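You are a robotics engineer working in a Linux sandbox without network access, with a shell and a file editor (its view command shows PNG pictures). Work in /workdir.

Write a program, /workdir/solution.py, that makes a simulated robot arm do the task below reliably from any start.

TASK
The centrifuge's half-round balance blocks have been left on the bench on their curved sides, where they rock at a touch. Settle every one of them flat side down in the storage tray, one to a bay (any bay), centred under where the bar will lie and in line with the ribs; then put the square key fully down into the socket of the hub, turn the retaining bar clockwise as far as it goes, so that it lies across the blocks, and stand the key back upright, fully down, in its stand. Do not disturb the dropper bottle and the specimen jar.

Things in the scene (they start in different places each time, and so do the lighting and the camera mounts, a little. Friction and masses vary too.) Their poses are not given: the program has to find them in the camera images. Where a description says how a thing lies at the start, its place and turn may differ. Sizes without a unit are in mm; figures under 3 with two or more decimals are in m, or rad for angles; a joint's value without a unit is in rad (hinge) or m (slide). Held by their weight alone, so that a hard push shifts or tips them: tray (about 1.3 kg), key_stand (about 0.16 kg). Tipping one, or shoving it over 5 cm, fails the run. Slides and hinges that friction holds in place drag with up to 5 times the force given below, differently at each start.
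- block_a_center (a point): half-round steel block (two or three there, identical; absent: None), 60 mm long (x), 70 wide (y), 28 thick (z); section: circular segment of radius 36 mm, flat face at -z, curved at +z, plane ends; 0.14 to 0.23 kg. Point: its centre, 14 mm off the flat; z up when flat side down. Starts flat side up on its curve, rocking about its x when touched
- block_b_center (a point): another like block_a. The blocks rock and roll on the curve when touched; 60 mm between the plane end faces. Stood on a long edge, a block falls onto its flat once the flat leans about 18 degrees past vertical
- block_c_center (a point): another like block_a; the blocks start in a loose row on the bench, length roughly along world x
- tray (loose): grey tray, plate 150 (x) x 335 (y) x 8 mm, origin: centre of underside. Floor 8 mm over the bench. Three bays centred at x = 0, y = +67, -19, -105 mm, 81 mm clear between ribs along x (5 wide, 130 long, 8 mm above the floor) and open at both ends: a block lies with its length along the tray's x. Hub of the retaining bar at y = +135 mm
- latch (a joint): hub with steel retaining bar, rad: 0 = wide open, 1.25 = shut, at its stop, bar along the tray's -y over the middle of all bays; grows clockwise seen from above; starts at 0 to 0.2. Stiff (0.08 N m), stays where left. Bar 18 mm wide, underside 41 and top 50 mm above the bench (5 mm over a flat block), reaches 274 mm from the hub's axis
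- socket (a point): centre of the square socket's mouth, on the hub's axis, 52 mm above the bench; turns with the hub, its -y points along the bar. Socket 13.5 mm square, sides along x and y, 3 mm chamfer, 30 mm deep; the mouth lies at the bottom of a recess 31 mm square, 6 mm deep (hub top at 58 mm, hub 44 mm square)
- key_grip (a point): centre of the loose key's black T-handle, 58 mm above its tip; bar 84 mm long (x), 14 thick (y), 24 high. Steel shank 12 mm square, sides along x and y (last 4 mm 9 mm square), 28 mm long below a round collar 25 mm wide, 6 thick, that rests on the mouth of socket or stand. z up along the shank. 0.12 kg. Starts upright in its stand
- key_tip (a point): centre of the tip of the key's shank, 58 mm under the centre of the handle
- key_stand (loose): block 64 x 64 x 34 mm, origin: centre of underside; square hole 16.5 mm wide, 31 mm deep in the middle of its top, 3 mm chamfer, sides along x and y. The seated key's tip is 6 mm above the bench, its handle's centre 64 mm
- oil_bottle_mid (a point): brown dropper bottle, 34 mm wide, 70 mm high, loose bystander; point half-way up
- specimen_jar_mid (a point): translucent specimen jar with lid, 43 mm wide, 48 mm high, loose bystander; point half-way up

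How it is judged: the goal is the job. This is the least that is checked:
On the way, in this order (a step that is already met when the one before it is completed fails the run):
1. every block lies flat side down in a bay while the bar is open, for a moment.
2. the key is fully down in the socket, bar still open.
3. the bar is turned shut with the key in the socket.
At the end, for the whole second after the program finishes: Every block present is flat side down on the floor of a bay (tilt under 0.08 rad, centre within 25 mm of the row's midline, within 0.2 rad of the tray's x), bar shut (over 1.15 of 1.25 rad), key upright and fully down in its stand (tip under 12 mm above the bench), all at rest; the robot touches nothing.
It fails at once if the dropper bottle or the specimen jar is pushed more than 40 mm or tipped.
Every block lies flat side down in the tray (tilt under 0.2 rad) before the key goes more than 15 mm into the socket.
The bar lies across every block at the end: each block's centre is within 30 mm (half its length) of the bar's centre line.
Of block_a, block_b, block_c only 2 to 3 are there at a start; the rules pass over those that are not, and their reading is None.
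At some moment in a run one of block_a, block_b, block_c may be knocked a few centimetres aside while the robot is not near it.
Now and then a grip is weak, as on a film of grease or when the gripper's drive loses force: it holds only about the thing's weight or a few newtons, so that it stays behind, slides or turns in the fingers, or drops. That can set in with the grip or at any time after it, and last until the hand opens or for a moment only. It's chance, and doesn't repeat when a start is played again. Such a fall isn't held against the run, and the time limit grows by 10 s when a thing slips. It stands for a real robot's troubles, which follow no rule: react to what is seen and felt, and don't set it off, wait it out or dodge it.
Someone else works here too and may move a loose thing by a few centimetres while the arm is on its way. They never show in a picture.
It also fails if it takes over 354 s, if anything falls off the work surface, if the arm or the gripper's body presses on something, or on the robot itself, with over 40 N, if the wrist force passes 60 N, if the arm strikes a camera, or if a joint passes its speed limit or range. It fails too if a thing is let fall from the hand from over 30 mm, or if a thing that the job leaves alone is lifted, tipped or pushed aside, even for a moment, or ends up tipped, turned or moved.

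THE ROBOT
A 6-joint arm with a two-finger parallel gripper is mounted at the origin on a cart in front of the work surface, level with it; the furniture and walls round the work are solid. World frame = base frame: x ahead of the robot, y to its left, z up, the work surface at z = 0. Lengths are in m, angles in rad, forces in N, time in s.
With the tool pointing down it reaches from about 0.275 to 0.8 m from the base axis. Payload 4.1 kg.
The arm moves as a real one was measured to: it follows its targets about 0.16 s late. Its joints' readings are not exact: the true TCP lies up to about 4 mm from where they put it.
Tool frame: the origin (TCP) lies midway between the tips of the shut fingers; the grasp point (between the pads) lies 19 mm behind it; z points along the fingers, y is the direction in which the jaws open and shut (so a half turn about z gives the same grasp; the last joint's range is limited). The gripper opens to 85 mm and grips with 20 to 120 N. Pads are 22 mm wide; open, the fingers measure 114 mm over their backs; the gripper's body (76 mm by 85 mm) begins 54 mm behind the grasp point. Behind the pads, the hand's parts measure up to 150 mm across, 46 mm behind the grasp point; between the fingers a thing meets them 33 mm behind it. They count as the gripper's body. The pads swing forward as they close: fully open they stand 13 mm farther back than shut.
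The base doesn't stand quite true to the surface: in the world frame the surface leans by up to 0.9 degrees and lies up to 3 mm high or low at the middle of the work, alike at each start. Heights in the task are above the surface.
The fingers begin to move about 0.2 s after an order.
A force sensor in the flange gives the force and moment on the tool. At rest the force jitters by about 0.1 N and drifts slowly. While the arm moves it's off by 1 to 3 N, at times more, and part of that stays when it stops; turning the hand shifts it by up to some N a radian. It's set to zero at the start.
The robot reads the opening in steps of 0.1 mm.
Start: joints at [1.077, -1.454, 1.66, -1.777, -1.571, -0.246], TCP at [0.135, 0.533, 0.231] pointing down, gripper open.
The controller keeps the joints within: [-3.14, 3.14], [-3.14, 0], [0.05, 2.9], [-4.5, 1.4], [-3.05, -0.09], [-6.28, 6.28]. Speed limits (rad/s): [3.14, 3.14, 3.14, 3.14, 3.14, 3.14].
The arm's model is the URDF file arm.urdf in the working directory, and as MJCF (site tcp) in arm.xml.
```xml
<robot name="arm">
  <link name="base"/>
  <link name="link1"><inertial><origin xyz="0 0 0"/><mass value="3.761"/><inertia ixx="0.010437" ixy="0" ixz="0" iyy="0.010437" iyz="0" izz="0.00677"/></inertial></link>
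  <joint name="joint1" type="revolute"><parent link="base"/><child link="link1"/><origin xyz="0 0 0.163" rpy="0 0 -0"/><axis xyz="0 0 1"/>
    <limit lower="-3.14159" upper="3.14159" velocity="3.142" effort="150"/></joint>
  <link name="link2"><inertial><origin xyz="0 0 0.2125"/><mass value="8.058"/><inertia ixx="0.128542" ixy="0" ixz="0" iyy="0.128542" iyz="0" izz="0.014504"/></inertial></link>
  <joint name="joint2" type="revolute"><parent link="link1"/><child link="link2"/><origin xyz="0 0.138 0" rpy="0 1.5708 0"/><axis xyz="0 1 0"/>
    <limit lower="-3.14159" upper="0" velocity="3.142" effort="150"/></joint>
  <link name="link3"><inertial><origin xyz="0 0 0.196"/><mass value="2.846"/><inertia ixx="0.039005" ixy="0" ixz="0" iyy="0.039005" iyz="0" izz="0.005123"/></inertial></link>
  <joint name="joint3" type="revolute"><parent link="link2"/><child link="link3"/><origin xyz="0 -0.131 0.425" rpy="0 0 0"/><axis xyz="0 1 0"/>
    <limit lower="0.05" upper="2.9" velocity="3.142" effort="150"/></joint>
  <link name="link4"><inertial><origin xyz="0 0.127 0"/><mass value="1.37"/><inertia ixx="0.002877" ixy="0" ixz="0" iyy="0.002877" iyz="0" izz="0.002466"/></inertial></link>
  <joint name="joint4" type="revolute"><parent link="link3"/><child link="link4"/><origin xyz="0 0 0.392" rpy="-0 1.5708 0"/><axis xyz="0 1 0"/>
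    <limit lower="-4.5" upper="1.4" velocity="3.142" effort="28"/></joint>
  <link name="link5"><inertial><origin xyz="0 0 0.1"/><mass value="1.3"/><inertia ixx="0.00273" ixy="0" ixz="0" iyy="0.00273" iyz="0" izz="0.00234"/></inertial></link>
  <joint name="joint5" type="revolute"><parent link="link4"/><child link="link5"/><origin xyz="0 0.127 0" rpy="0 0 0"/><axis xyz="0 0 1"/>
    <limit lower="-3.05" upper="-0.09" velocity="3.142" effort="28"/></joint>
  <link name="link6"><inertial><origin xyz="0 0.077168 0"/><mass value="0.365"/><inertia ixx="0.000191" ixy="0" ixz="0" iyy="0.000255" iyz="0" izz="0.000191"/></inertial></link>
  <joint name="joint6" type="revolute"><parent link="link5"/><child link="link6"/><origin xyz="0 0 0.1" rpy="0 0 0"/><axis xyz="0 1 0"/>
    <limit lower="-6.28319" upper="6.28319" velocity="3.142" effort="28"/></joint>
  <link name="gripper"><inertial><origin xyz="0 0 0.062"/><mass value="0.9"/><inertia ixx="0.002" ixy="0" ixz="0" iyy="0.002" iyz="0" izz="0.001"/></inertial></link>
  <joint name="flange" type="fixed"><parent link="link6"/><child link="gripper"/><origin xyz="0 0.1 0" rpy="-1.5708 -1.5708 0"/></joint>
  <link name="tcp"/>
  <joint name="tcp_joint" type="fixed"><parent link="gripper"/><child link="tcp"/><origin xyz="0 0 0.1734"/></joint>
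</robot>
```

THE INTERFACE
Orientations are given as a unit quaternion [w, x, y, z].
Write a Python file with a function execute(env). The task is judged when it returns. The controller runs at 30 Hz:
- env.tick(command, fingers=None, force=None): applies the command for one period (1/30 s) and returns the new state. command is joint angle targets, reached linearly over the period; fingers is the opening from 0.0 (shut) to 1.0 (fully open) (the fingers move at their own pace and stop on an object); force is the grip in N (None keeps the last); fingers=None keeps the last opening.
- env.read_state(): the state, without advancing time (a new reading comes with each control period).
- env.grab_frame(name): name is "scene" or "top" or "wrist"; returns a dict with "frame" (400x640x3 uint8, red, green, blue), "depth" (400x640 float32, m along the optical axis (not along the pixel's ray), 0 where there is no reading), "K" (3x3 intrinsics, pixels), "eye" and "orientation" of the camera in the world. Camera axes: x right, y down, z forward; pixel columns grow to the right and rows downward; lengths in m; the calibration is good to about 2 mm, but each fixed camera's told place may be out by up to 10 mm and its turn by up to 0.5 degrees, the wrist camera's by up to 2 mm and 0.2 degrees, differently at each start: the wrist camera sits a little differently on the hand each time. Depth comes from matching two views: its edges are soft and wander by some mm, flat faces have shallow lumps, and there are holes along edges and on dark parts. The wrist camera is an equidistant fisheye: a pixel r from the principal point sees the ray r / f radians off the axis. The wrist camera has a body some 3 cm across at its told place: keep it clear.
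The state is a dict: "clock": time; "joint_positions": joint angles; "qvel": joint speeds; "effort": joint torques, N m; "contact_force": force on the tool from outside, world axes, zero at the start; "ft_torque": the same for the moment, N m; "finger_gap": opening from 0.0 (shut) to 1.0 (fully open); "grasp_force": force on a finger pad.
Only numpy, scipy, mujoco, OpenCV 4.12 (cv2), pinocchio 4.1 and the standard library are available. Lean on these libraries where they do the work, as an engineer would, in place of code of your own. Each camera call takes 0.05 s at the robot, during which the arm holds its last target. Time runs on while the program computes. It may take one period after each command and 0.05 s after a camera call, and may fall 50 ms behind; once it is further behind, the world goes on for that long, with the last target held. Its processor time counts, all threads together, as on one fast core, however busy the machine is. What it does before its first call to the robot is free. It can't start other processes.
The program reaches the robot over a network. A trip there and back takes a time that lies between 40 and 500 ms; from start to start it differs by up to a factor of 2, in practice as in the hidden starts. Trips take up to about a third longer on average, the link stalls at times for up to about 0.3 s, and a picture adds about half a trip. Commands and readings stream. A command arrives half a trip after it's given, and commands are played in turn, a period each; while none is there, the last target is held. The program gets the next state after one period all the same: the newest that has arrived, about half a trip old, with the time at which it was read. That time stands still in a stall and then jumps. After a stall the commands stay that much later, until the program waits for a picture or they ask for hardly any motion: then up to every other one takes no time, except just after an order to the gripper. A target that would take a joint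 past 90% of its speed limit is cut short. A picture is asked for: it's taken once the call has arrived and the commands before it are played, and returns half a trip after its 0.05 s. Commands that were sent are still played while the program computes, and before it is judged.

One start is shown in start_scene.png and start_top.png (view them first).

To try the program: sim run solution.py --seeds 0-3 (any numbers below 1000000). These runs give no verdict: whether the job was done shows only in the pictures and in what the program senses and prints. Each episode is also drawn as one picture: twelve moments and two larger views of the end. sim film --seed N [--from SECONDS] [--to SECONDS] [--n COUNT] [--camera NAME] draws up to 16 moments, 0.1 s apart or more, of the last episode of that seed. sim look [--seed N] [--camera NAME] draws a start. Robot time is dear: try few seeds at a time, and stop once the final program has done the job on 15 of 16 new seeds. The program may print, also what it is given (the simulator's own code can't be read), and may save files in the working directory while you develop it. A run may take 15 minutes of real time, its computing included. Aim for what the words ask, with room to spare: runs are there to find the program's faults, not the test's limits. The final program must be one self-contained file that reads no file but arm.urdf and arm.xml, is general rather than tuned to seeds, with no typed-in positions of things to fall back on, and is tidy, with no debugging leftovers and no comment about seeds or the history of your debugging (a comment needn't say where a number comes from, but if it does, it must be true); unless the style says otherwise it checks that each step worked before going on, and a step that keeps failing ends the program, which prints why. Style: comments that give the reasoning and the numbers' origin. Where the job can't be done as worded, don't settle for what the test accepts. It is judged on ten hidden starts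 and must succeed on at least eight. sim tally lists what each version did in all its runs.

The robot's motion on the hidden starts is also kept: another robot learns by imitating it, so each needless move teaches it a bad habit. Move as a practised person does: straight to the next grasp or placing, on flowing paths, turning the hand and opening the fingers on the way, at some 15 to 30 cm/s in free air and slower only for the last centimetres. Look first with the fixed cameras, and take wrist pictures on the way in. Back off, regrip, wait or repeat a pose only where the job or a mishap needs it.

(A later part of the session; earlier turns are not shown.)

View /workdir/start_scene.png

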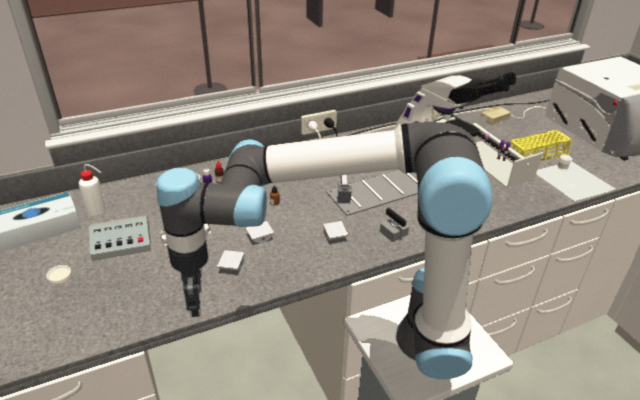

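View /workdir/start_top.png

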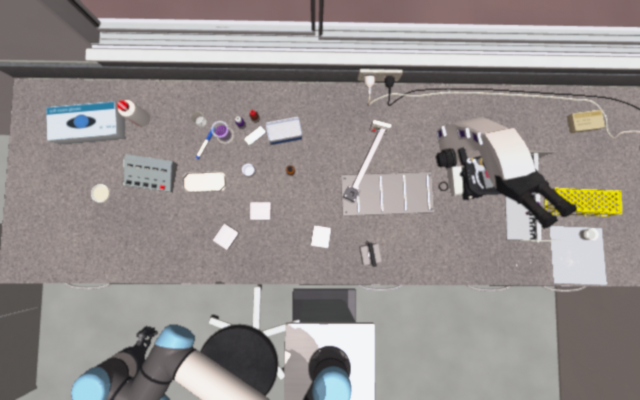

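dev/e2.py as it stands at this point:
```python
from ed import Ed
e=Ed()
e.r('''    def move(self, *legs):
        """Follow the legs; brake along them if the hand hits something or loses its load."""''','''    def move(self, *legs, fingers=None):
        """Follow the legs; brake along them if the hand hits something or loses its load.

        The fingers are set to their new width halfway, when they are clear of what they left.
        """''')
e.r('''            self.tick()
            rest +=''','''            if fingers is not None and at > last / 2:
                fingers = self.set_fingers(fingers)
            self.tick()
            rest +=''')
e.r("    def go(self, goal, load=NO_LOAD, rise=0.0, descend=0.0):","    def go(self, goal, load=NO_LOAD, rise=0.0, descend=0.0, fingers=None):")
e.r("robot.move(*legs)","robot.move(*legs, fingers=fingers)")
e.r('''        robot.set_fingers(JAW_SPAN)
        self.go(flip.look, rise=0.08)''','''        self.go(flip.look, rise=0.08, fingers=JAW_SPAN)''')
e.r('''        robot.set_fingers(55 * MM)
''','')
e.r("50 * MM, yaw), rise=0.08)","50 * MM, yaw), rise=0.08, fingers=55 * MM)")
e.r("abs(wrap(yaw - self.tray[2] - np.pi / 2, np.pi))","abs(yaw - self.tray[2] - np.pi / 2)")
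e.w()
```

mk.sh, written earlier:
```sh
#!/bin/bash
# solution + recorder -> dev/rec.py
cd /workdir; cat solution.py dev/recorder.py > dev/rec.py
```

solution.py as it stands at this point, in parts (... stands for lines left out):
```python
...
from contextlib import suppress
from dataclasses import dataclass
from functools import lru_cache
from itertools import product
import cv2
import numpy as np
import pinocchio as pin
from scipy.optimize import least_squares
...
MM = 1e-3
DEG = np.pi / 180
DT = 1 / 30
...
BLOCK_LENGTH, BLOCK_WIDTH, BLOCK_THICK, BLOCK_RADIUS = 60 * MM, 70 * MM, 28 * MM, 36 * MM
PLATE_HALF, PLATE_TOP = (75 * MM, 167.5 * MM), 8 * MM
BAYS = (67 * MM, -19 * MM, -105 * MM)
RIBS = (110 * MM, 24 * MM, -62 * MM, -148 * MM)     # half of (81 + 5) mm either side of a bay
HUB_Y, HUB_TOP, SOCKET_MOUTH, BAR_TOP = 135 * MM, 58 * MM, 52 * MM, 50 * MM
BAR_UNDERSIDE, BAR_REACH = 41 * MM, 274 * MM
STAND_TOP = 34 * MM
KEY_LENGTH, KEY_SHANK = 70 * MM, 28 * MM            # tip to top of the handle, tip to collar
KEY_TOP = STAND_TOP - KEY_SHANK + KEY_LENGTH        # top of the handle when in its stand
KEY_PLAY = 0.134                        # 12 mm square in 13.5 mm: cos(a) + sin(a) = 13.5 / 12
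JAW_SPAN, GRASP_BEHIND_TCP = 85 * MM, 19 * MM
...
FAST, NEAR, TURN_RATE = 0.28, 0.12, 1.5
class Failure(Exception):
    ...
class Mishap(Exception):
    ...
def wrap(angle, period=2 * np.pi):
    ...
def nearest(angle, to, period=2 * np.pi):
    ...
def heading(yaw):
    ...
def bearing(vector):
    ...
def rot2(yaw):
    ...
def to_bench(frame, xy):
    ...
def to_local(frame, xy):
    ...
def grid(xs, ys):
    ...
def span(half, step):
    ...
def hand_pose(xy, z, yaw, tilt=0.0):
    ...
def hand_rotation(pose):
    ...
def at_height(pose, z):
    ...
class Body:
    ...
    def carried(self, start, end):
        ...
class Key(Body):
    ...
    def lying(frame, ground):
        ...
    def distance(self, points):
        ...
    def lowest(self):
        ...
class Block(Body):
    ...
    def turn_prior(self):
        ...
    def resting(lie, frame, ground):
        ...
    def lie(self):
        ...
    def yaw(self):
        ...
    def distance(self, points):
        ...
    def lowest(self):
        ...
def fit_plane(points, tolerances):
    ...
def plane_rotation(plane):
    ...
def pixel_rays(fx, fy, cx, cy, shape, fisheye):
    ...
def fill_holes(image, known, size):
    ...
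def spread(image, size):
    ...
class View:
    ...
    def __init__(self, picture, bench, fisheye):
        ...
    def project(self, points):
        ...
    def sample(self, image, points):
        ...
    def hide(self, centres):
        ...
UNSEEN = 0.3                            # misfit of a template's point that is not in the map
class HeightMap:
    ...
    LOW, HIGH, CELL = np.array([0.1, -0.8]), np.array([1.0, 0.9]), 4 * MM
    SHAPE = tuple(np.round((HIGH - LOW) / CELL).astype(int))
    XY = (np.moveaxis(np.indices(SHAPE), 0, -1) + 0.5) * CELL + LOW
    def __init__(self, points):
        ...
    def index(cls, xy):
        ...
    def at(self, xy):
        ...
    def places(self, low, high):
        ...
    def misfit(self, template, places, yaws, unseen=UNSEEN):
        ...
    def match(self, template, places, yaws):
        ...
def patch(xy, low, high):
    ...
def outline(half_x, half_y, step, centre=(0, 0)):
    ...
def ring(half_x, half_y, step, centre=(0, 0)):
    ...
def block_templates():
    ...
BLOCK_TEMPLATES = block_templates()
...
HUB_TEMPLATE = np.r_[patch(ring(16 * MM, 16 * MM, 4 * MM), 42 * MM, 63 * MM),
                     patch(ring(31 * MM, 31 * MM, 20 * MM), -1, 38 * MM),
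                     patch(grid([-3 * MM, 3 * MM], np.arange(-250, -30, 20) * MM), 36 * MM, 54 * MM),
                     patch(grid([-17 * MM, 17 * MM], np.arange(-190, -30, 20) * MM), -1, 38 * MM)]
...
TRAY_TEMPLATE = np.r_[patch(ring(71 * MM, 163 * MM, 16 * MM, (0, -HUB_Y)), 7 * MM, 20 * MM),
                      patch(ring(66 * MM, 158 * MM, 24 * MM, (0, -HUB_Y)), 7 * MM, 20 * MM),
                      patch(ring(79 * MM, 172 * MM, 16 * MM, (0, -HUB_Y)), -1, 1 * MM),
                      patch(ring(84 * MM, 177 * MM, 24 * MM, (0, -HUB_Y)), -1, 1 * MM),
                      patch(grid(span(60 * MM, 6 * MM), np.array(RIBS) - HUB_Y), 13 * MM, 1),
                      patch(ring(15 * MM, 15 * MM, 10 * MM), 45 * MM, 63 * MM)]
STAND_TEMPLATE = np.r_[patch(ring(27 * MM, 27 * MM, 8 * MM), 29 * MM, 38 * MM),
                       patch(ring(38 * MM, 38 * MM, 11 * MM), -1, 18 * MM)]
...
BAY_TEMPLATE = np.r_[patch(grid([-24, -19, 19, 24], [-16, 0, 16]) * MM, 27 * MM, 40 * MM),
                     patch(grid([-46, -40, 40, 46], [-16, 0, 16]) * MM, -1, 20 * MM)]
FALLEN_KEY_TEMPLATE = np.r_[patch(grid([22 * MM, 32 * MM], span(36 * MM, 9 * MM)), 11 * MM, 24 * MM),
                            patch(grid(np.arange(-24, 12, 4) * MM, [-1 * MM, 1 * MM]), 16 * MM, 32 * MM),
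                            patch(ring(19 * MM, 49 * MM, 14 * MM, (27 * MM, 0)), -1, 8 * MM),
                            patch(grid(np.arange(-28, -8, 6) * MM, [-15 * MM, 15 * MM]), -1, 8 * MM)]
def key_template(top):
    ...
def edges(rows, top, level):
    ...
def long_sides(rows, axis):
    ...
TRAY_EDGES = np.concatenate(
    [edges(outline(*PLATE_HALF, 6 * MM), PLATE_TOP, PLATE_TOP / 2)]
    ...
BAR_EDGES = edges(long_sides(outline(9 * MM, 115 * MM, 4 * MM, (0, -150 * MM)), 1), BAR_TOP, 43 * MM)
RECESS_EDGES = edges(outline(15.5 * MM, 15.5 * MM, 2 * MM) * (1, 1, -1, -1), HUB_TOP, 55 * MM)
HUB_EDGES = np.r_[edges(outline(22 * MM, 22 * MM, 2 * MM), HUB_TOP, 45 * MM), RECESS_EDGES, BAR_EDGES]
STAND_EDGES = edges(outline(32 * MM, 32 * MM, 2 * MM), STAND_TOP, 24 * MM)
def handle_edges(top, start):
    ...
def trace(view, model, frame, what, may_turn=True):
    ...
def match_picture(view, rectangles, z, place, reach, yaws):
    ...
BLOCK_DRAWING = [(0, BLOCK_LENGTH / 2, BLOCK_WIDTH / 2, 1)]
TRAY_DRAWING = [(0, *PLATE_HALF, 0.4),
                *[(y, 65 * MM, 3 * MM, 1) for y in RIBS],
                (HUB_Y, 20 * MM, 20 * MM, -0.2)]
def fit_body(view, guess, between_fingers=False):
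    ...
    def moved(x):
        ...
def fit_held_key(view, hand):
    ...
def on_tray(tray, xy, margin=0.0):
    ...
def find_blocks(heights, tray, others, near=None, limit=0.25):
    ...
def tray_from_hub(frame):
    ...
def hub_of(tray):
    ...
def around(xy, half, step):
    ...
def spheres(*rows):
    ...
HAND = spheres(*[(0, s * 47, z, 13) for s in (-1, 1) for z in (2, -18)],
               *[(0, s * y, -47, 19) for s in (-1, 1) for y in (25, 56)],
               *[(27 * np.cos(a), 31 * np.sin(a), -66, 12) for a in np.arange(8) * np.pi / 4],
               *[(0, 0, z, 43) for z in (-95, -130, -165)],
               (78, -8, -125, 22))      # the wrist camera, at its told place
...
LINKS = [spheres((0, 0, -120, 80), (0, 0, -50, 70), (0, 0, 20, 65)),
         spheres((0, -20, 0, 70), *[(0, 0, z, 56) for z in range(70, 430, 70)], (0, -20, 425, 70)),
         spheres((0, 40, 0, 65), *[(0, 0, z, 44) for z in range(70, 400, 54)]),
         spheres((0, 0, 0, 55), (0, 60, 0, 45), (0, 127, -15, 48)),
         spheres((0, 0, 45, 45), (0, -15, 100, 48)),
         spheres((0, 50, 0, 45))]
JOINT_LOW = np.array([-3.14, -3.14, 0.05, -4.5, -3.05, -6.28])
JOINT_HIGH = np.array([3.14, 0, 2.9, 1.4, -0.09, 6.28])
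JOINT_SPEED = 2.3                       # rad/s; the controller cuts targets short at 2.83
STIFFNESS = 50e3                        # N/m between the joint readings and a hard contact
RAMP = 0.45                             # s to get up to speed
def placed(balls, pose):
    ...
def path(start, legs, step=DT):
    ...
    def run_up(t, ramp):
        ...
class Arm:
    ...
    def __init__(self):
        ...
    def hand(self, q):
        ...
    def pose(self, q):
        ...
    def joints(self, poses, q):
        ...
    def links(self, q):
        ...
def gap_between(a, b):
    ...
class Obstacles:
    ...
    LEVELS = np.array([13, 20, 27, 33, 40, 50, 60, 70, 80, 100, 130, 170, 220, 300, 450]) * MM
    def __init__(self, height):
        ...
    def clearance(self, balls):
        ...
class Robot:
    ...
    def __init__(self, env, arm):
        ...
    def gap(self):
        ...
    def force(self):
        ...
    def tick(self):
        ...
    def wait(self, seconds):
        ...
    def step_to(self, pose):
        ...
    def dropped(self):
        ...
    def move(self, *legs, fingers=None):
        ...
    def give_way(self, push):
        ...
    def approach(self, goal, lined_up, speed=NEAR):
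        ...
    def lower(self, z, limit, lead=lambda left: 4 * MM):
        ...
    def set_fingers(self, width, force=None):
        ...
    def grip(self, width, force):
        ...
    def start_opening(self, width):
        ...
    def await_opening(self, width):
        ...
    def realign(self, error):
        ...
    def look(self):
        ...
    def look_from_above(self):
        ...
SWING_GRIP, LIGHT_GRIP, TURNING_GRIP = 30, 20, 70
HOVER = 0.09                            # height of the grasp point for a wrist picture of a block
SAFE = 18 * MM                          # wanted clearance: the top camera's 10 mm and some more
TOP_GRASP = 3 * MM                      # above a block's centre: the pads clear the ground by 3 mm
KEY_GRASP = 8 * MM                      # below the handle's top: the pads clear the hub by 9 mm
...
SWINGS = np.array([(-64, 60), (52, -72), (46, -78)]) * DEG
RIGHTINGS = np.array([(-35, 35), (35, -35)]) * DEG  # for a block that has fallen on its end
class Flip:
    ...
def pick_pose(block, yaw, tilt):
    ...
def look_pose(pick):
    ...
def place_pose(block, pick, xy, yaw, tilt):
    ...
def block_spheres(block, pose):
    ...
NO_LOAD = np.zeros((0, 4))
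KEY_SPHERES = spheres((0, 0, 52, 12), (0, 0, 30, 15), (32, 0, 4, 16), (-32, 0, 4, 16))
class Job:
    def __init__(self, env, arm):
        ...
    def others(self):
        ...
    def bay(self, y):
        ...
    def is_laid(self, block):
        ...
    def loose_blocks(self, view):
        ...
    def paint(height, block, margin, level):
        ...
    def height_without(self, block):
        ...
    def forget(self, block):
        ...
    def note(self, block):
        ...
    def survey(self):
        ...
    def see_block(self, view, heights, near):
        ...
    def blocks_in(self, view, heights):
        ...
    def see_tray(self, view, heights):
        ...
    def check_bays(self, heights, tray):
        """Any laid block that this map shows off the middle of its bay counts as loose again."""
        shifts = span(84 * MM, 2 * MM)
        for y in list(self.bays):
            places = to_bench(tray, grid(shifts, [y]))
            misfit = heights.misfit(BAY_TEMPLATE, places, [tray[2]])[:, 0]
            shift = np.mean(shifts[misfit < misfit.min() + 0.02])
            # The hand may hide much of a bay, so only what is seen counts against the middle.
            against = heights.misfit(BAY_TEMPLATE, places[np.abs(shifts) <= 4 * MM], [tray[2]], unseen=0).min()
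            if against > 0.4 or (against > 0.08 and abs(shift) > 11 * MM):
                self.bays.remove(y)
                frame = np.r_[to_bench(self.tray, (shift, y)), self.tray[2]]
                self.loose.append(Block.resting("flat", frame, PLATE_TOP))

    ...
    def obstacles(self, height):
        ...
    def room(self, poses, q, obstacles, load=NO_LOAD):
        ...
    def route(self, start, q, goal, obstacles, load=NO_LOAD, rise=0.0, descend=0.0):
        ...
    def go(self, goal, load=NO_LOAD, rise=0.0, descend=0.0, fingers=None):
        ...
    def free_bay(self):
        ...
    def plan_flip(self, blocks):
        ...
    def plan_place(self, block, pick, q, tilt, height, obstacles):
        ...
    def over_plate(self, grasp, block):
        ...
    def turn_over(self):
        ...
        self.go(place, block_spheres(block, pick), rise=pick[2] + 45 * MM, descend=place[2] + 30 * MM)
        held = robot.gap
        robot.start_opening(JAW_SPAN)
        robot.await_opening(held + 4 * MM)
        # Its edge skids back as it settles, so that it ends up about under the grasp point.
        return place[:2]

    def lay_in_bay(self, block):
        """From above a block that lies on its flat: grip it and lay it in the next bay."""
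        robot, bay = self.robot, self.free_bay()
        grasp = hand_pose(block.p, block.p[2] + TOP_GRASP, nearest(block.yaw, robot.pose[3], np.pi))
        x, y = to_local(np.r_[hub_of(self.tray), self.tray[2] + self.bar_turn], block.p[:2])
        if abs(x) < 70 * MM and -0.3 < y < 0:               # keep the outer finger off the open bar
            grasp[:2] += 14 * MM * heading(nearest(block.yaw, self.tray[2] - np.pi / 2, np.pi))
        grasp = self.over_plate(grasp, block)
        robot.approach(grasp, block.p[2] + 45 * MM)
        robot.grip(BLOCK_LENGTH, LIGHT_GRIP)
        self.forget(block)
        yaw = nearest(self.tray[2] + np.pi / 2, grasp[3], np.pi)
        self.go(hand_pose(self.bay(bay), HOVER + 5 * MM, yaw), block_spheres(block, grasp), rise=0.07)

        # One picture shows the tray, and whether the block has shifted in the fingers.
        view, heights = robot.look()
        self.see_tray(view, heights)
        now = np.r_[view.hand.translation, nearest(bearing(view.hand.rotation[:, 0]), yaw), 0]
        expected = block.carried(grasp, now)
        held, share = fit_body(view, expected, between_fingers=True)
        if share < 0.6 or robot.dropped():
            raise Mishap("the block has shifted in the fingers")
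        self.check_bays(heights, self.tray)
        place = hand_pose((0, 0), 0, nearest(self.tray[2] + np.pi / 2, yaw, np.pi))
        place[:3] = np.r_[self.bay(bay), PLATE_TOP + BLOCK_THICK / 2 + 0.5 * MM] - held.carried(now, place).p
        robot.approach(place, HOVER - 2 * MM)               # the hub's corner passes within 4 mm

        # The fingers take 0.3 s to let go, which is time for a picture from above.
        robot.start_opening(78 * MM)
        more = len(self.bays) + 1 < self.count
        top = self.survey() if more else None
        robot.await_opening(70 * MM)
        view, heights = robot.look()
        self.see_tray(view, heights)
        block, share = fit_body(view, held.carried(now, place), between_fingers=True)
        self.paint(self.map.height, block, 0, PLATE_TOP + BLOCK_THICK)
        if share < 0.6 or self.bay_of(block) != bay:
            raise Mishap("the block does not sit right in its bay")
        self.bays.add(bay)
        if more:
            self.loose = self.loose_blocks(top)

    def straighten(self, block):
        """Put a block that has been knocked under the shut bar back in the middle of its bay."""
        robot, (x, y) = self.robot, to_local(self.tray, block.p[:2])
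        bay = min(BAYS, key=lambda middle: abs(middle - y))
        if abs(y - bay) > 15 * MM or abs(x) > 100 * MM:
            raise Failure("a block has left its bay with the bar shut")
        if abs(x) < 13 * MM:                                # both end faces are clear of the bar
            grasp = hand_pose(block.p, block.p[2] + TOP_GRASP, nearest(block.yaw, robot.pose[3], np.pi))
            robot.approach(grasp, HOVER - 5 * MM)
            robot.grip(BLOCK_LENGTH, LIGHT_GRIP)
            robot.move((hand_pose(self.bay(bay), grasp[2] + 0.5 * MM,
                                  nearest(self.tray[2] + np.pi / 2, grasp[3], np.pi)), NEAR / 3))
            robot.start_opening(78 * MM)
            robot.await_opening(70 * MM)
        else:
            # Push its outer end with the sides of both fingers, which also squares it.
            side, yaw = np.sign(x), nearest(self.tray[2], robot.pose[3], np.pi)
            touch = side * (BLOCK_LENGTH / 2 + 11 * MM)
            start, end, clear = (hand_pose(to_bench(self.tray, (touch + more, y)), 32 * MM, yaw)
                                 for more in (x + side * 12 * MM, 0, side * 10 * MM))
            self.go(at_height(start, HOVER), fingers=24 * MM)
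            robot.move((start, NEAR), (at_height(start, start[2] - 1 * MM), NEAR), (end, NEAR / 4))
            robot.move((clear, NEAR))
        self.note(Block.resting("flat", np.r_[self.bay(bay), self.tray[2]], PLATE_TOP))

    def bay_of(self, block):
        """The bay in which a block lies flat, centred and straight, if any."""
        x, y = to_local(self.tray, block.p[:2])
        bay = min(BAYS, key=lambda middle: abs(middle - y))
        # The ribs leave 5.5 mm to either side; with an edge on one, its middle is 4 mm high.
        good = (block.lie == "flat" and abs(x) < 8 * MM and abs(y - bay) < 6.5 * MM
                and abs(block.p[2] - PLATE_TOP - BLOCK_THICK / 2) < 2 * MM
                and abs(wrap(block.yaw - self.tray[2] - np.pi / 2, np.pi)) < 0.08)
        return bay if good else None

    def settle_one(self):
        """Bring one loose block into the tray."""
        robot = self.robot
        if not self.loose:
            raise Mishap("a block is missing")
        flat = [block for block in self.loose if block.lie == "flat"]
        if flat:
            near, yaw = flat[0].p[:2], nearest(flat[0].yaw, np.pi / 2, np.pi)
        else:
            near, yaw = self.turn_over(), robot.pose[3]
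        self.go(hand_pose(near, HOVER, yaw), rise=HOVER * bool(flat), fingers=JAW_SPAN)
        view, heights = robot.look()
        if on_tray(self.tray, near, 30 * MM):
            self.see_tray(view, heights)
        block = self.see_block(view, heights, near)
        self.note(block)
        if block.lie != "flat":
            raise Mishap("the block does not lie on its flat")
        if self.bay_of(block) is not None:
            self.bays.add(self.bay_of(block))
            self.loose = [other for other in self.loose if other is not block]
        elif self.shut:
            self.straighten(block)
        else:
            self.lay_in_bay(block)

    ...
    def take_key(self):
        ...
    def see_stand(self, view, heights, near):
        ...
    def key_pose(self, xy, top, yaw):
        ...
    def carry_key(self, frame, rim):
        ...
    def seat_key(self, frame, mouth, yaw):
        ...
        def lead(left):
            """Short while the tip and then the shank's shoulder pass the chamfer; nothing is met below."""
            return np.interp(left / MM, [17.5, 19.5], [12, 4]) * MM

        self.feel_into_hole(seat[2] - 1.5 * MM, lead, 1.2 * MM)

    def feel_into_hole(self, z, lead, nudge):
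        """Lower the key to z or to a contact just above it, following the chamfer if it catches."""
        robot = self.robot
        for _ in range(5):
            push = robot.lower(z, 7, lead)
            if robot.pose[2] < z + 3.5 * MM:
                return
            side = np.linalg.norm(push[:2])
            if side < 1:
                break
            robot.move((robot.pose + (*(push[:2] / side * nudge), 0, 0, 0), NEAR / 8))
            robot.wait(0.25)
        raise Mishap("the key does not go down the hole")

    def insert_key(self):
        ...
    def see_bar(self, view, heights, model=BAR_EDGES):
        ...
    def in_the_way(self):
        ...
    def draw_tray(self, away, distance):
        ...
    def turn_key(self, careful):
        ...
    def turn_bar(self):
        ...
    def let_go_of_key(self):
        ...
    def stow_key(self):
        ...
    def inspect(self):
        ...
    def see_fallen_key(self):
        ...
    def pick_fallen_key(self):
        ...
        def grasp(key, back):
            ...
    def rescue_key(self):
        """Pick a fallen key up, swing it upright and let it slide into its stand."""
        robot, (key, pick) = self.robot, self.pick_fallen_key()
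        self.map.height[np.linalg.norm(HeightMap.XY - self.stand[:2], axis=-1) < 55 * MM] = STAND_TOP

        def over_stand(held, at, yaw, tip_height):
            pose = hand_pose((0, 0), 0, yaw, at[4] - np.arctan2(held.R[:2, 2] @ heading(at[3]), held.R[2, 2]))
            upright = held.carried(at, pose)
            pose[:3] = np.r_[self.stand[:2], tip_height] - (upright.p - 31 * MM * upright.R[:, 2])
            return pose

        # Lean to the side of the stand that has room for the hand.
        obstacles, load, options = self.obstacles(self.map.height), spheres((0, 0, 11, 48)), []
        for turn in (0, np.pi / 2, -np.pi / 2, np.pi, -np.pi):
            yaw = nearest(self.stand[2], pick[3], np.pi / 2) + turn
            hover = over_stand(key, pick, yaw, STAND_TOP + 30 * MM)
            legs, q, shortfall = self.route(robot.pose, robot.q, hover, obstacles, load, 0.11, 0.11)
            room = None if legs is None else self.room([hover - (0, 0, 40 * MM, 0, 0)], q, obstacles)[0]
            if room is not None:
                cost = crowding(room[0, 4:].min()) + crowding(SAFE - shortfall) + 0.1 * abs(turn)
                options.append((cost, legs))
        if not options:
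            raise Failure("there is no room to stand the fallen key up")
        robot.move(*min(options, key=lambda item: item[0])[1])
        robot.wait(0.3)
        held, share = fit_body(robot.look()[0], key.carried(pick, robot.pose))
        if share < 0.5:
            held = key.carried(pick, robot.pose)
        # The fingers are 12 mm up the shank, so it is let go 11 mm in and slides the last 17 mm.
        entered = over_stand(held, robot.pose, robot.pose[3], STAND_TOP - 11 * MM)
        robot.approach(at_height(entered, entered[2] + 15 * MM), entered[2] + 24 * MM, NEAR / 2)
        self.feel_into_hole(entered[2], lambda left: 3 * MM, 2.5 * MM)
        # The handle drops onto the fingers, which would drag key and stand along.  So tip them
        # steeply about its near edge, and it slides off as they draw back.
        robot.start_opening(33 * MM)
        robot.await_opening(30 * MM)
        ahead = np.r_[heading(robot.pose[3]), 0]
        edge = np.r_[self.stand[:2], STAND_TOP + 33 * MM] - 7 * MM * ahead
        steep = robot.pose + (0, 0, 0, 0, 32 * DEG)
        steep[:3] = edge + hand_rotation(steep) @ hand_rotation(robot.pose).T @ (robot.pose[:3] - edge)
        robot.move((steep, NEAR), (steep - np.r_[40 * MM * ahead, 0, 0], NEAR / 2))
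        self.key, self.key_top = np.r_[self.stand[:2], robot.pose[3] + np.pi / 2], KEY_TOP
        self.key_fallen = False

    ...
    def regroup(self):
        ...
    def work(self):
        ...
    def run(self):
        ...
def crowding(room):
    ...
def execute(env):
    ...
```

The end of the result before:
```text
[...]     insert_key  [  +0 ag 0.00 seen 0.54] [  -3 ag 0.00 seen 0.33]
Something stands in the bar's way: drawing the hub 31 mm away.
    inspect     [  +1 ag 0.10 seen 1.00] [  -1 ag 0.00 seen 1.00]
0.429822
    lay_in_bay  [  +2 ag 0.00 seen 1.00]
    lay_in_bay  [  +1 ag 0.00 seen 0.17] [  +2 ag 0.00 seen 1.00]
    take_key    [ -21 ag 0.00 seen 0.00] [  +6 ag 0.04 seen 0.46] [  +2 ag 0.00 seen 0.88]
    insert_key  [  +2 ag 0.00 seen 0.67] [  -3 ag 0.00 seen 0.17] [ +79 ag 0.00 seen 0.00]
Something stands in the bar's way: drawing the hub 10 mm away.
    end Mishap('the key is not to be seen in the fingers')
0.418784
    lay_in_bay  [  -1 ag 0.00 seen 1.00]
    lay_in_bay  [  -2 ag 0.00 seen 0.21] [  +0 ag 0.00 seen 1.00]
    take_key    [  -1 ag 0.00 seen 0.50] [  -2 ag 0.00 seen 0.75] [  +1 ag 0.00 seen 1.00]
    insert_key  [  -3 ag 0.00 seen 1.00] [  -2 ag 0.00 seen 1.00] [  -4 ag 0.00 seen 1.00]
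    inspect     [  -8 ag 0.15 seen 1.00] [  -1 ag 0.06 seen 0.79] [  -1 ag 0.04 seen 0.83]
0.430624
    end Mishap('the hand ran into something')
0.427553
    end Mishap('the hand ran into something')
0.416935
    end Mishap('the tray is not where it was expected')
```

```bash
cd /workdir && cat > dev/e2.py <<'EOF'
s = open('solution.py').read()
def r(a, b, n=1):
    global s
    assert s.count(a) == n, (s.count(a), a)
    s = s.replace(a, b)
r("abs(shift) > 11 * MM):","abs(shift) > 13 * MM):")
r('''        if more:
            self.loose = self.loose_blocks(top)
''','''        if more:
            flat = [known for known in self.loose if known.lie == "flat"]
            self.loose = flat + [seen for seen in self.loose_blocks(top)
                                 if all(np.linalg.norm(seen.p - known.p) > 60 * MM for known in flat)]
''')
open('solution.py', 'w').write(s)
EOF
python3 dev/e2.py; cat >> dev/recorder.py <<'EOF'
def _trace(name):
    f=getattr(Job,name)
    def g(self,*a,**k):
        e=self.robot.env; n=len(e.ticks); t=e.t
        try: return f(self,*a,**k)
        finally:
            F=[np.linalg.norm(x[3]['contact_force']) for x in e.ticks[n:]] or [0]
            builtins.print('  %s %.1f-%.1f peak %.0f N at %.1f bays %d'%(name,t,e.t,max(F),e.ticks[min(n+int(np.argmax(F)),len(e.ticks)-1)][3]['clock'],len(self.bays)))
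    setattr(Job,name,g)
for _n in 'turn_over lay_in_bay straighten take_key insert_key draw_tray turn_key stow_key regroup rescue_key inspect'.split(): _trace(_n)
EOF
bash dev/mk.sh; sim run dev/rec.py --seeds 100-102
```

```text
seed 100: ran (72.7 s, 0.82 s of it while the program computed)
  peaks (forces smoothed over 0.04 s; joint_speed as a share of its limit): {'wrist_N': 22.6, 'joint_speed': 0.71}; upsets: ['block_c knocked at 17.8 s']
  printed:
      turn_over 0.0-7.8 peak 5 N at 5.0 bays 0
      lay_in_bay 9.1-15.7 peak 5 N at 11.7 bays 1
      turn_over 15.7-23.4 peak 10 N at 23.4 bays 1
      lay_in_bay 24.9-31.1 peak 6 N at 27.6 bays 1
      lay_in_bay 32.5-37.2 peak 11 N at 35.1 bays 2
      turn_over 37.2-44.8 peak 17 N at 44.5 bays 2
      lay_in_bay 46.1-52.6 peak 6 N at 49.1 bays 3
      take_key 52.6-56.7 peak 4 N at 54.2 bays 3
      insert_key 56.7-61.6 peak 23 N at 61.6 bays 3
      turn_key 61.6-64.3 peak 24 N at 61.7 bays 3
      stow_key 64.3-70.8 peak 26 N at 69.7 bays 3
      inspect 70.8-70.8 peak 0 N at 70.8 bays 3
    70.8 Done: the blocks lie in the tray, the bar is shut and the key is in its stand.
    rec 0.398659
seed 101: ran (75.68 s, 0.59 s of it while the program computed)
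  peaks (forces smoothed over 0.04 s; joint_speed as a share of its limit): {'wrist_N': 42.17, 'joint_speed': 0.67}; upsets: ['block_a knocked at 34.8 s']
  printed:
      turn_over 0.0-9.6 peak 12 N at 5.1 bays 0
      lay_in_bay 10.9-17.2 peak 20 N at 13.1 bays 1
      turn_over 17.2-25.7 peak 16 N at 25.6 bays 1
      lay_in_bay 27.0-32.7 peak 9 N at 32.5 bays 2
      take_key 32.7-37.4 peak 4 N at 37.4 bays 2
      insert_key 37.4-38.9 peak 4 N at 38.3 bays 1
      stow_key 38.9-46.0 peak 43 N at 44.9 bays 1
      lay_in_bay 47.5-52.4 peak 6 N at 52.3 bays 2
      take_key 52.4-56.4 peak 3 N at 53.3 bays 2
      insert_key 56.4-61.6 peak 31 N at 61.6 bays 2
    61.6 Something stands in the bar's way: drawing the hub 16 mm away.
      draw_tray 61.6-62.6 peak 33 N at 61.7 bays 2
      turn_key 62.6-66.6 peak 8 N at 66.5 bays 2
      stow_key 66.6-73.6 peak 31 N at 72.5 bays 2
      inspect 73.6-73.6 peak 0 N at 73.6 bays 2
    73.6 Done: the blocks lie in the tray, the bar is shut and the key is in its stand.
    rec 0.407719
seed 102: ran (55.03 s, 0.61 s of it while the program computed)
  peaks (forces smoothed over 0.04 s; joint_speed as a share of its limit): {'wrist_N': 34.15, 'joint_speed': 0.48}; upsets: ['tray was moved 26 mm at 12.2 s', 'block_b knocked at 16.8 s']
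  printed:
      turn_over 0.0-7.8 peak 5 N at 5.3 bays 0
      lay_in_bay 9.0-15.1 peak 4 N at 11.6 bays 1
      turn_over 15.1-21.9 peak 24 N at 21.8 bays 1
      lay_in_bay 23.2-29.2 peak 4 N at 25.7 bays 1
      lay_in_bay 30.6-35.1 peak 35 N at 35.0 bays 2
      take_key 35.1-38.9 peak 3 N at 38.8 bays 2
      insert_key 38.9-43.9 peak 22 N at 43.9 bays 2
      turn_key 43.9-46.9 peak 23 N at 44.0 bays 2
      stow_key 46.9-53.2 peak 29 N at 52.2 bays 2
      inspect 53.2-53.2 peak 0 N at 53.2 bays 2
    53.2 Done: the blocks lie in the tray, the bar is shut and the key is in its stand.
    rec 0.437144
seed 100 drawn, picture: /workdir/pics/film_50_100.png
seed 101 drawn, picture: /workdir/pics/film_50_101.png
seed 102 drawn, picture: /workdir/pics/film_50_102.png
3 run
```

```bash
cd /workdir && cat dev/plot.py; python3 dev/plot.py 0.407719 38.5 46.5; cp dev/b.png dev/c.png;  python3 dev/plot.py 0.437144 30 35.5
```

View /workdir/dev/c.png

View /workdir/dev/b.png

```text
import sys
from frames import *
fr,ticks,ev=load(sys.argv[1]); t=np.array([k[3]['clock'] for k in ticks])
a,b=(float(sys.argv[2]),float(sys.argv[3])) if len(sys.argv)>2 else (0,t[-1])
import solution as S
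arm=S.Arm()
G=lambda k:np.array([x[3][k] for x in ticks]).reshape(len(t),-1)
P=np.array([arm.pose(q) for q in G('joint_positions')]);C=np.array([arm.pose(k[0]) for k in ticks])
sp=np.r_[0,np.linalg.norm(np.diff(C[:,:3],axis=0),axis=1)*30]
rows=[('force',G('contact_force')),('torque',G('ft_torque')),('gap mm, grip N',np.c_[G('finger_gap')*85,G('grasp_force')]),('z mm act,cmd',np.c_[P[:,2],C[:,2]]*1000),('yaw,tilt',np.c_[np.unwrap(P[:,3]),P[:,4]]),('cmd speed',sp[:,None])]
m=(t>=a)&(t<=b);W,H=1500,170;im=np.full((H*len(rows),W,3),255,'u1')
for r,(n,d) in enumerate(rows):
    d=d[m];lo,hi=d.min(),d.max()+1e-9;X=60+(t[m]-a)/(b-a)*(W-70);Y=lambda v:r*H+H-12-(v-lo)/(hi-lo)*(H-28)
    for s in np.arange(np.ceil(a),b,1 if b-a<30 else 5):
        x=int(60+(s-a)/(b-a)*(W-70));cv2.line(im,(x,r*H),(x,r*H+H),(225,225,225));cv2.putText(im,'%d'%s,(x,r*H+H-1),0,.35,(0,0,0))
    if lo<0<hi:cv2.line(im,(60,int(Y(0))),(W,int(Y(0))),(200,200,200))
    for c in range(d.shape[1]):cv2.polylines(im,[np.int32(np.c_[X,Y(d[:,c])])],False,[(0,0,255),(0,160,0),(255,0,0)][c])
    cv2.putText(im,'%.2f  %s'%(hi,n),(2,r*H+14),0,.45,(0,0,0));cv2.putText(im,'%.2f'%lo,(2,r*H+H-12),0,.45,(0,0,0))
cv2.imwrite('dev/b.png',im)
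```

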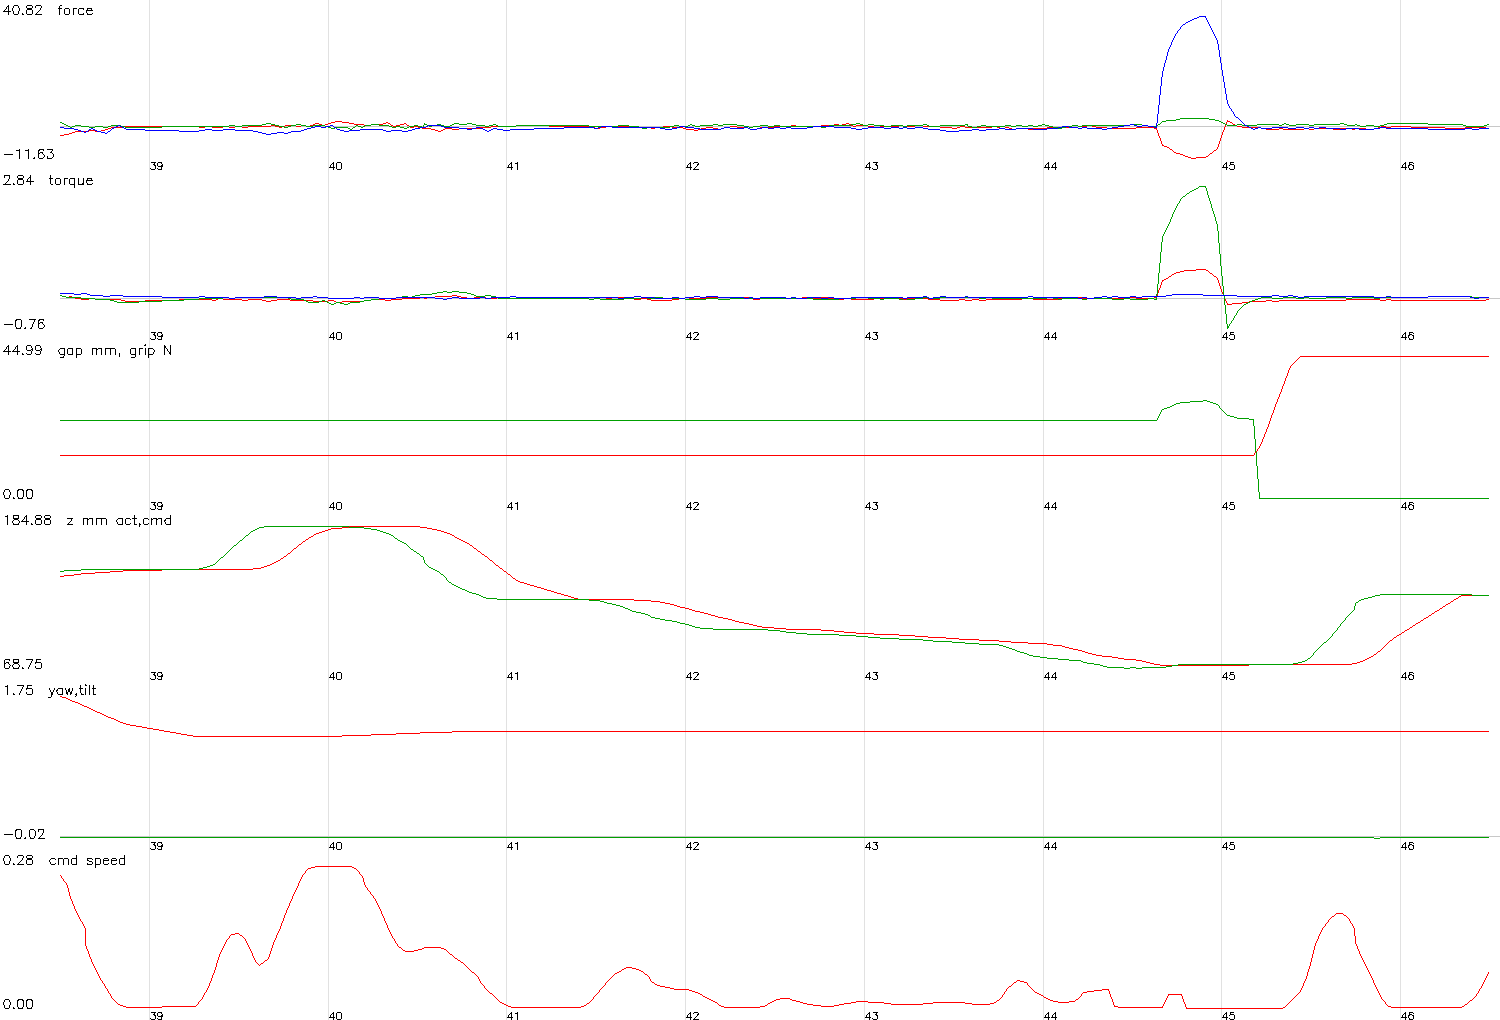

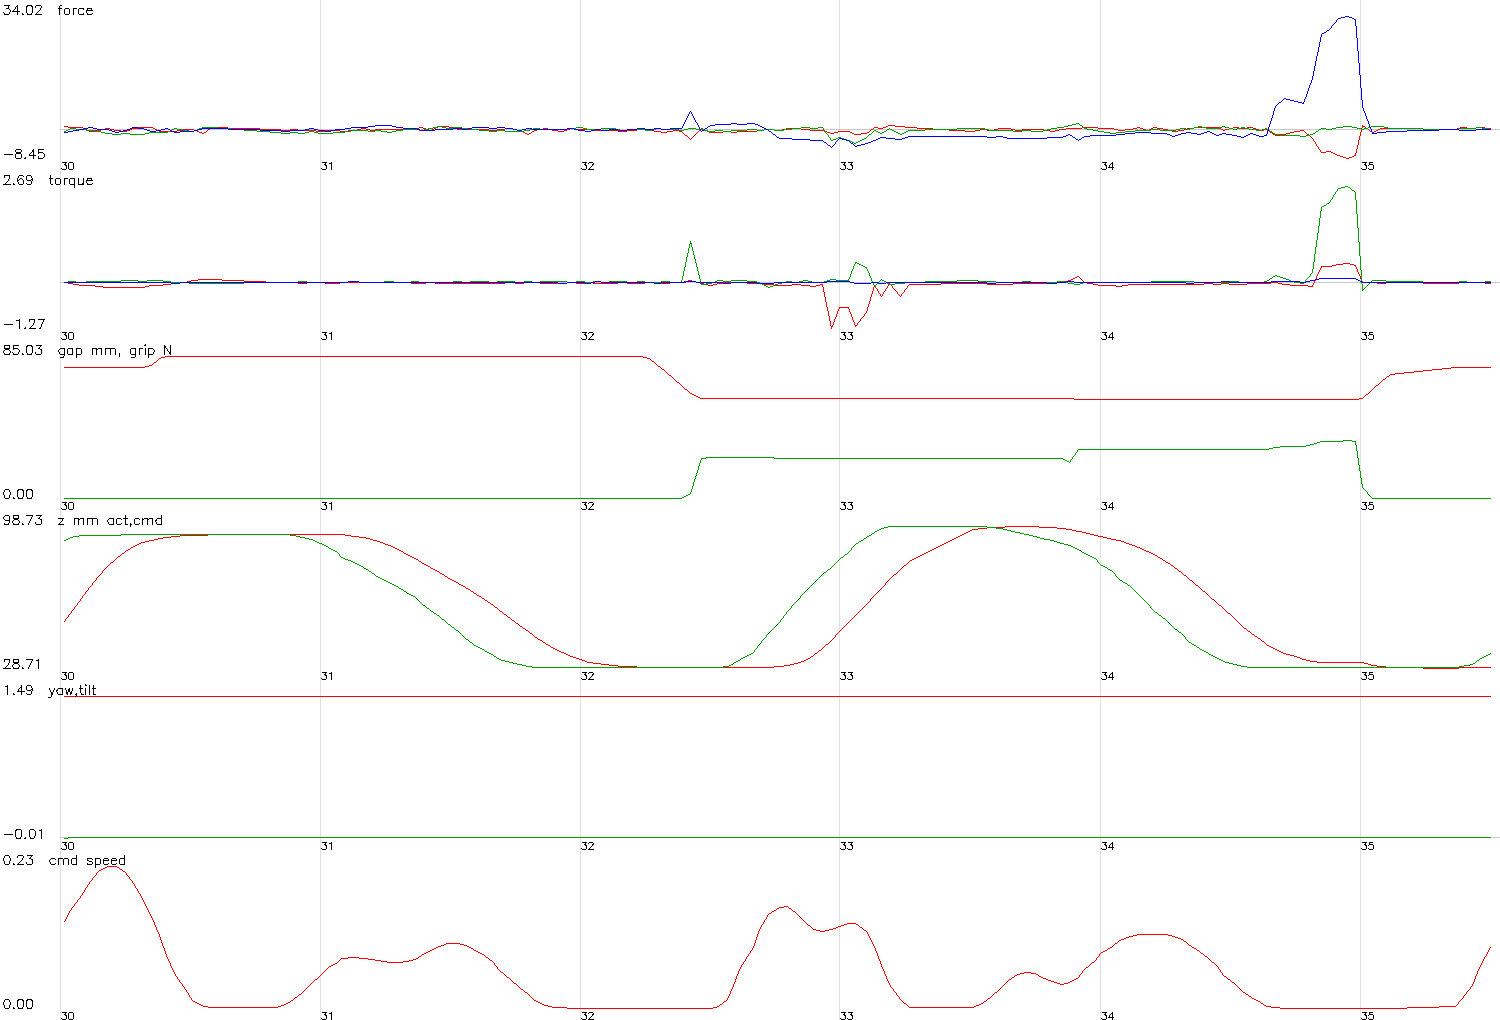

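```bash
cd /workdir && cat > dev/e3.py <<'EOF'
s = open('solution.py').read()
def r(a, b, n=1):
    global s
    assert s.count(a) == n, (s.count(a), a)
    s = s.replace(a, b)
r('''            """Short while the tip and then the shank's shoulder pass the chamfer; nothing is met below."""
            return np.interp(left / MM, [17.5, 19.5], [12, 4]) * MM

        self.feel_into_hole(seat[2] - 1.5 * MM, lead, 1.2 * MM)

    def feel_into_hole(self, z, lead, nudge):
        """Lower the key to z or to a contact just above it, following the chamfer if it catches."""
''','''            """Short while the tip and the shank's shoulder pass the chamfer, and again for the collar."""
            return np.interp(left / MM, [1.5, 4, 17.5, 19.5], [2, 12, 12, 4]) * MM

        # Heights from a picture are out by up to 2 mm.
        self.feel_into_hole(seat[2] - 1.5 * MM, 5.5 * MM, lead, 1.2 * MM)

    def feel_into_hole(self, z, short, lead, nudge):
        """Lower the key to z, or to a contact up to `short` above it; follow the chamfer if it catches."""
''')
r("if robot.pose[2] < z + 3.5 * MM:","if robot.pose[2] < z + short:")
r("self.feel_into_hole(entered[2], lambda","self.feel_into_hole(entered[2], 3.5 * MM, lambda")
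r('''    def lay_in_bay(self, block):
        """From above a block that lies on its flat: grip it and lay it in the next bay."""
        robot, bay = self.robot, self.free_bay()
        grasp = hand_pose(block.p, block.p[2] + TOP_GRASP, nearest(block.yaw, robot.pose[3], np.pi))
        x, y = to_local(np.r_[hub_of(self.tray), self.tray[2] + self.bar_turn], block.p[:2])
        if abs(x) < 70 * MM and -0.3 < y < 0:               # keep the outer finger off the open bar
            grasp[:2] += 14 * MM * heading(nearest(block.yaw, self.tray[2] - np.pi / 2, np.pi))
        grasp = self.over_plate(grasp, block)
        robot.approach(grasp, block.p[2] + 45 * MM)
        robot.grip(BLOCK_LENGTH, LIGHT_GRIP)
        self.forget(block)
''','''    def grip_from_above(self, block):
        """From above a block that lies on its flat: grip it by its end faces.  Gives the hand's pose."""
        robot = self.robot
        grasp = hand_pose(block.p, block.p[2] + TOP_GRASP, nearest(block.yaw, robot.pose[3], np.pi))
        x, y = to_local(np.r_[hub_of(self.tray), self.tray[2] + self.bar_turn], block.p[:2])
        if not self.shut and abs(x) < 70 * MM and -0.3 < y < 0:     # keep the outer finger off the open bar
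            grasp[:2] += 14 * MM * heading(nearest(block.yaw, self.tray[2] - np.pi / 2, np.pi))
        grasp = self.over_plate(grasp, block)
        robot.approach(grasp, max(block.p[2] + 45 * MM, (HOVER - 5 * MM) * self.shut))
        robot.grip(BLOCK_LENGTH, LIGHT_GRIP)
        return grasp

    def lay_in_bay(self, block):
        """Take a block that lies on its flat to the next bay."""
        robot, bay, grasp = self.robot, self.free_bay(), self.grip_from_above(block)
        self.forget(block)
''')
r('''        """Put a block that has been knocked under the shut bar back in the middle of its bay."""
        robot, (x, y) = self.robot, to_local(self.tray, block.p[:2])
        bay = min(BAYS, key=lambda middle: abs(middle - y))
        if abs(y - bay) > 15 * MM or abs(x) > 100 * MM:
            raise Failure("a block has left its bay with the bar shut")
        if abs(x) < 13 * MM:                                # both end faces are clear of the bar
            grasp = hand_pose(block.p, block.p[2] + TOP_GRASP, nearest(block.yaw, robot.pose[3], np.pi))
            robot.approach(grasp, HOVER - 5 * MM)
            robot.grip(BLOCK_LENGTH, LIGHT_GRIP)
            robot.move((hand_pose(self.bay(bay), grasp[2] + 0.5 * MM,
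                                  nearest(self.tray[2] + np.pi / 2, grasp[3], np.pi)), NEAR / 3))
            robot.start_opening(78 * MM)
''','''        """Slide a block that has been knocked along its bay back to the middle."""
        robot, (x, y) = self.robot, to_local(self.tray, block.p[:2])
        bay = min(BAYS, key=lambda middle: abs(middle - y))
        if abs(y - bay) > 15 * MM or abs(x) > 100 * MM:
            raise Failure("a block has left its bay with the bar shut")
        if not self.shut or abs(x) < 13 * MM:               # both end faces are clear of the bar
            grasp = self.grip_from_above(block)
            place = hand_pose((0, 0), grasp[2] + 0.5 * MM, nearest(self.tray[2] + np.pi / 2, grasp[3], np.pi))
            place[:2] = self.bay(bay) - block.carried(grasp, place).p[:2]
            robot.move((place, NEAR / 2))
            robot.start_opening(78 * MM)
''')
r('''    def bay_of(self, block):
        """The bay in which a block lies flat, centred and straight, if any."""
''','''    def bay_of(self, block, off_middle=8 * MM, askew=0.08):
        """The bay on whose floor a block lies flat, centred and straight, if any."""
''')
r('''abs(x) < 8 * MM and abs(y - bay)''','''abs(x) < off_middle and abs(y - bay)''')
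r('''np.pi / 2, np.pi)) < 0.08)''','''np.pi / 2, np.pi)) < askew)''')
r('''        elif self.shut:
            self.straighten(block)''','''        elif self.shut or self.bay_of(block, 70 * MM, 0.3) is not None:
            self.straighten(block)''')
open('solution.py', 'w').write(s)
EOF
python3 dev/e3.py; awk 'length>110{print FNR": "length}' solution.py; sed -n '/def note/,/def survey/p' solution.py; bash dev/mk.sh; sim run dev/rec.py --seeds 101-102
```

```text
1082: 111
    def note(self, block):
        """Put a block seen by the wrist camera in place of the nearest known one."""
        old = min(self.loose, key=lambda other: np.linalg.norm(other.p - block.p), default=None)
        if old is not None and len(self.loose) + len(self.bays) >= self.count:
            self.forget(old)
        self.loose.append(block)
        self.paint(self.map.height, block, 0, 2 * block.p[2] - block.lowest())

    def survey(self):
seed 101: ran (75.0 s, 0.62 s of it while the program computed)
  peaks (forces smoothed over 0.04 s; joint_speed as a share of its limit): {'wrist_N': 28.75, 'joint_speed': 0.67}; upsets: ['block_a knocked at 34.9 s']
  printed:
      turn_over 0.0-9.6 peak 13 N at 5.1 bays 0
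      lay_in_bay 10.9-17.3 peak 4 N at 13.8 bays 1
      turn_over 17.3-25.8 peak 21 N at 25.8 bays 1
      lay_in_bay 27.1-32.8 peak 9 N at 32.6 bays 2
      take_key 32.8-37.6 peak 5 N at 37.5 bays 2
      insert_key 37.6-39.0 peak 4 N at 38.5 bays 1
      stow_key 39.0-45.8 peak 23 N at 44.8 bays 1
      straighten 47.3-50.9 peak 4 N at 49.8 bays 1
      take_key 51.6-55.5 peak 3 N at 55.4 bays 2
      insert_key 55.5-60.8 peak 13 N at 60.8 bays 2
    60.8 Something stands in the bar's way: drawing the hub 16 mm away.
      draw_tray 60.8-61.8 peak 25 N at 61.0 bays 2
      turn_key 61.8-65.6 peak 7 N at 65.6 bays 2
      stow_key 65.6-72.9 peak 29 N at 71.8 bays 2
      inspect 72.9-72.9 peak 0 N at 72.9 bays 2
    72.9 Done: the blocks lie in the tray, the bar is shut and the key is in its stand.
    rec 0.407719
seed 102: ran (54.44 s, 0.59 s of it while the program computed)
  peaks (forces smoothed over 0.04 s; joint_speed as a share of its limit): {'wrist_N': 23.32, 'joint_speed': 0.48}; upsets: ['tray was moved 26 mm at 11.9 s', 'block_b knocked at 16.6 s']
  printed:
      turn_over 0.0-7.7 peak 4 N at 4.8 bays 0
      lay_in_bay 8.9-14.9 peak 4 N at 11.3 bays 1
      turn_over 14.9-21.7 peak 9 N at 21.6 bays 1
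      lay_in_bay 23.0-29.3 peak 4 N at 25.4 bays 1
      straighten 30.7-33.8 peak 3 N at 33.4 bays 1
      take_key 34.5-38.0 peak 2 N at 37.9 bays 2
      insert_key 38.0-43.1 peak 13 N at 43.1 bays 2
      turn_key 43.1-46.1 peak 20 N at 43.2 bays 2
      stow_key 46.1-52.6 peak 25 N at 51.6 bays 2
      inspect 52.6-52.6 peak 0 N at 52.6 bays 2
    52.6 Done: the blocks lie in the tray, the bar is shut and the key is in its stand.
    rec 0.437144
seed 101 drawn, picture: /workdir/pics/film_52_101.png
seed 102 drawn, picture: /workdir/pics/film_52_102.png
2 run
```

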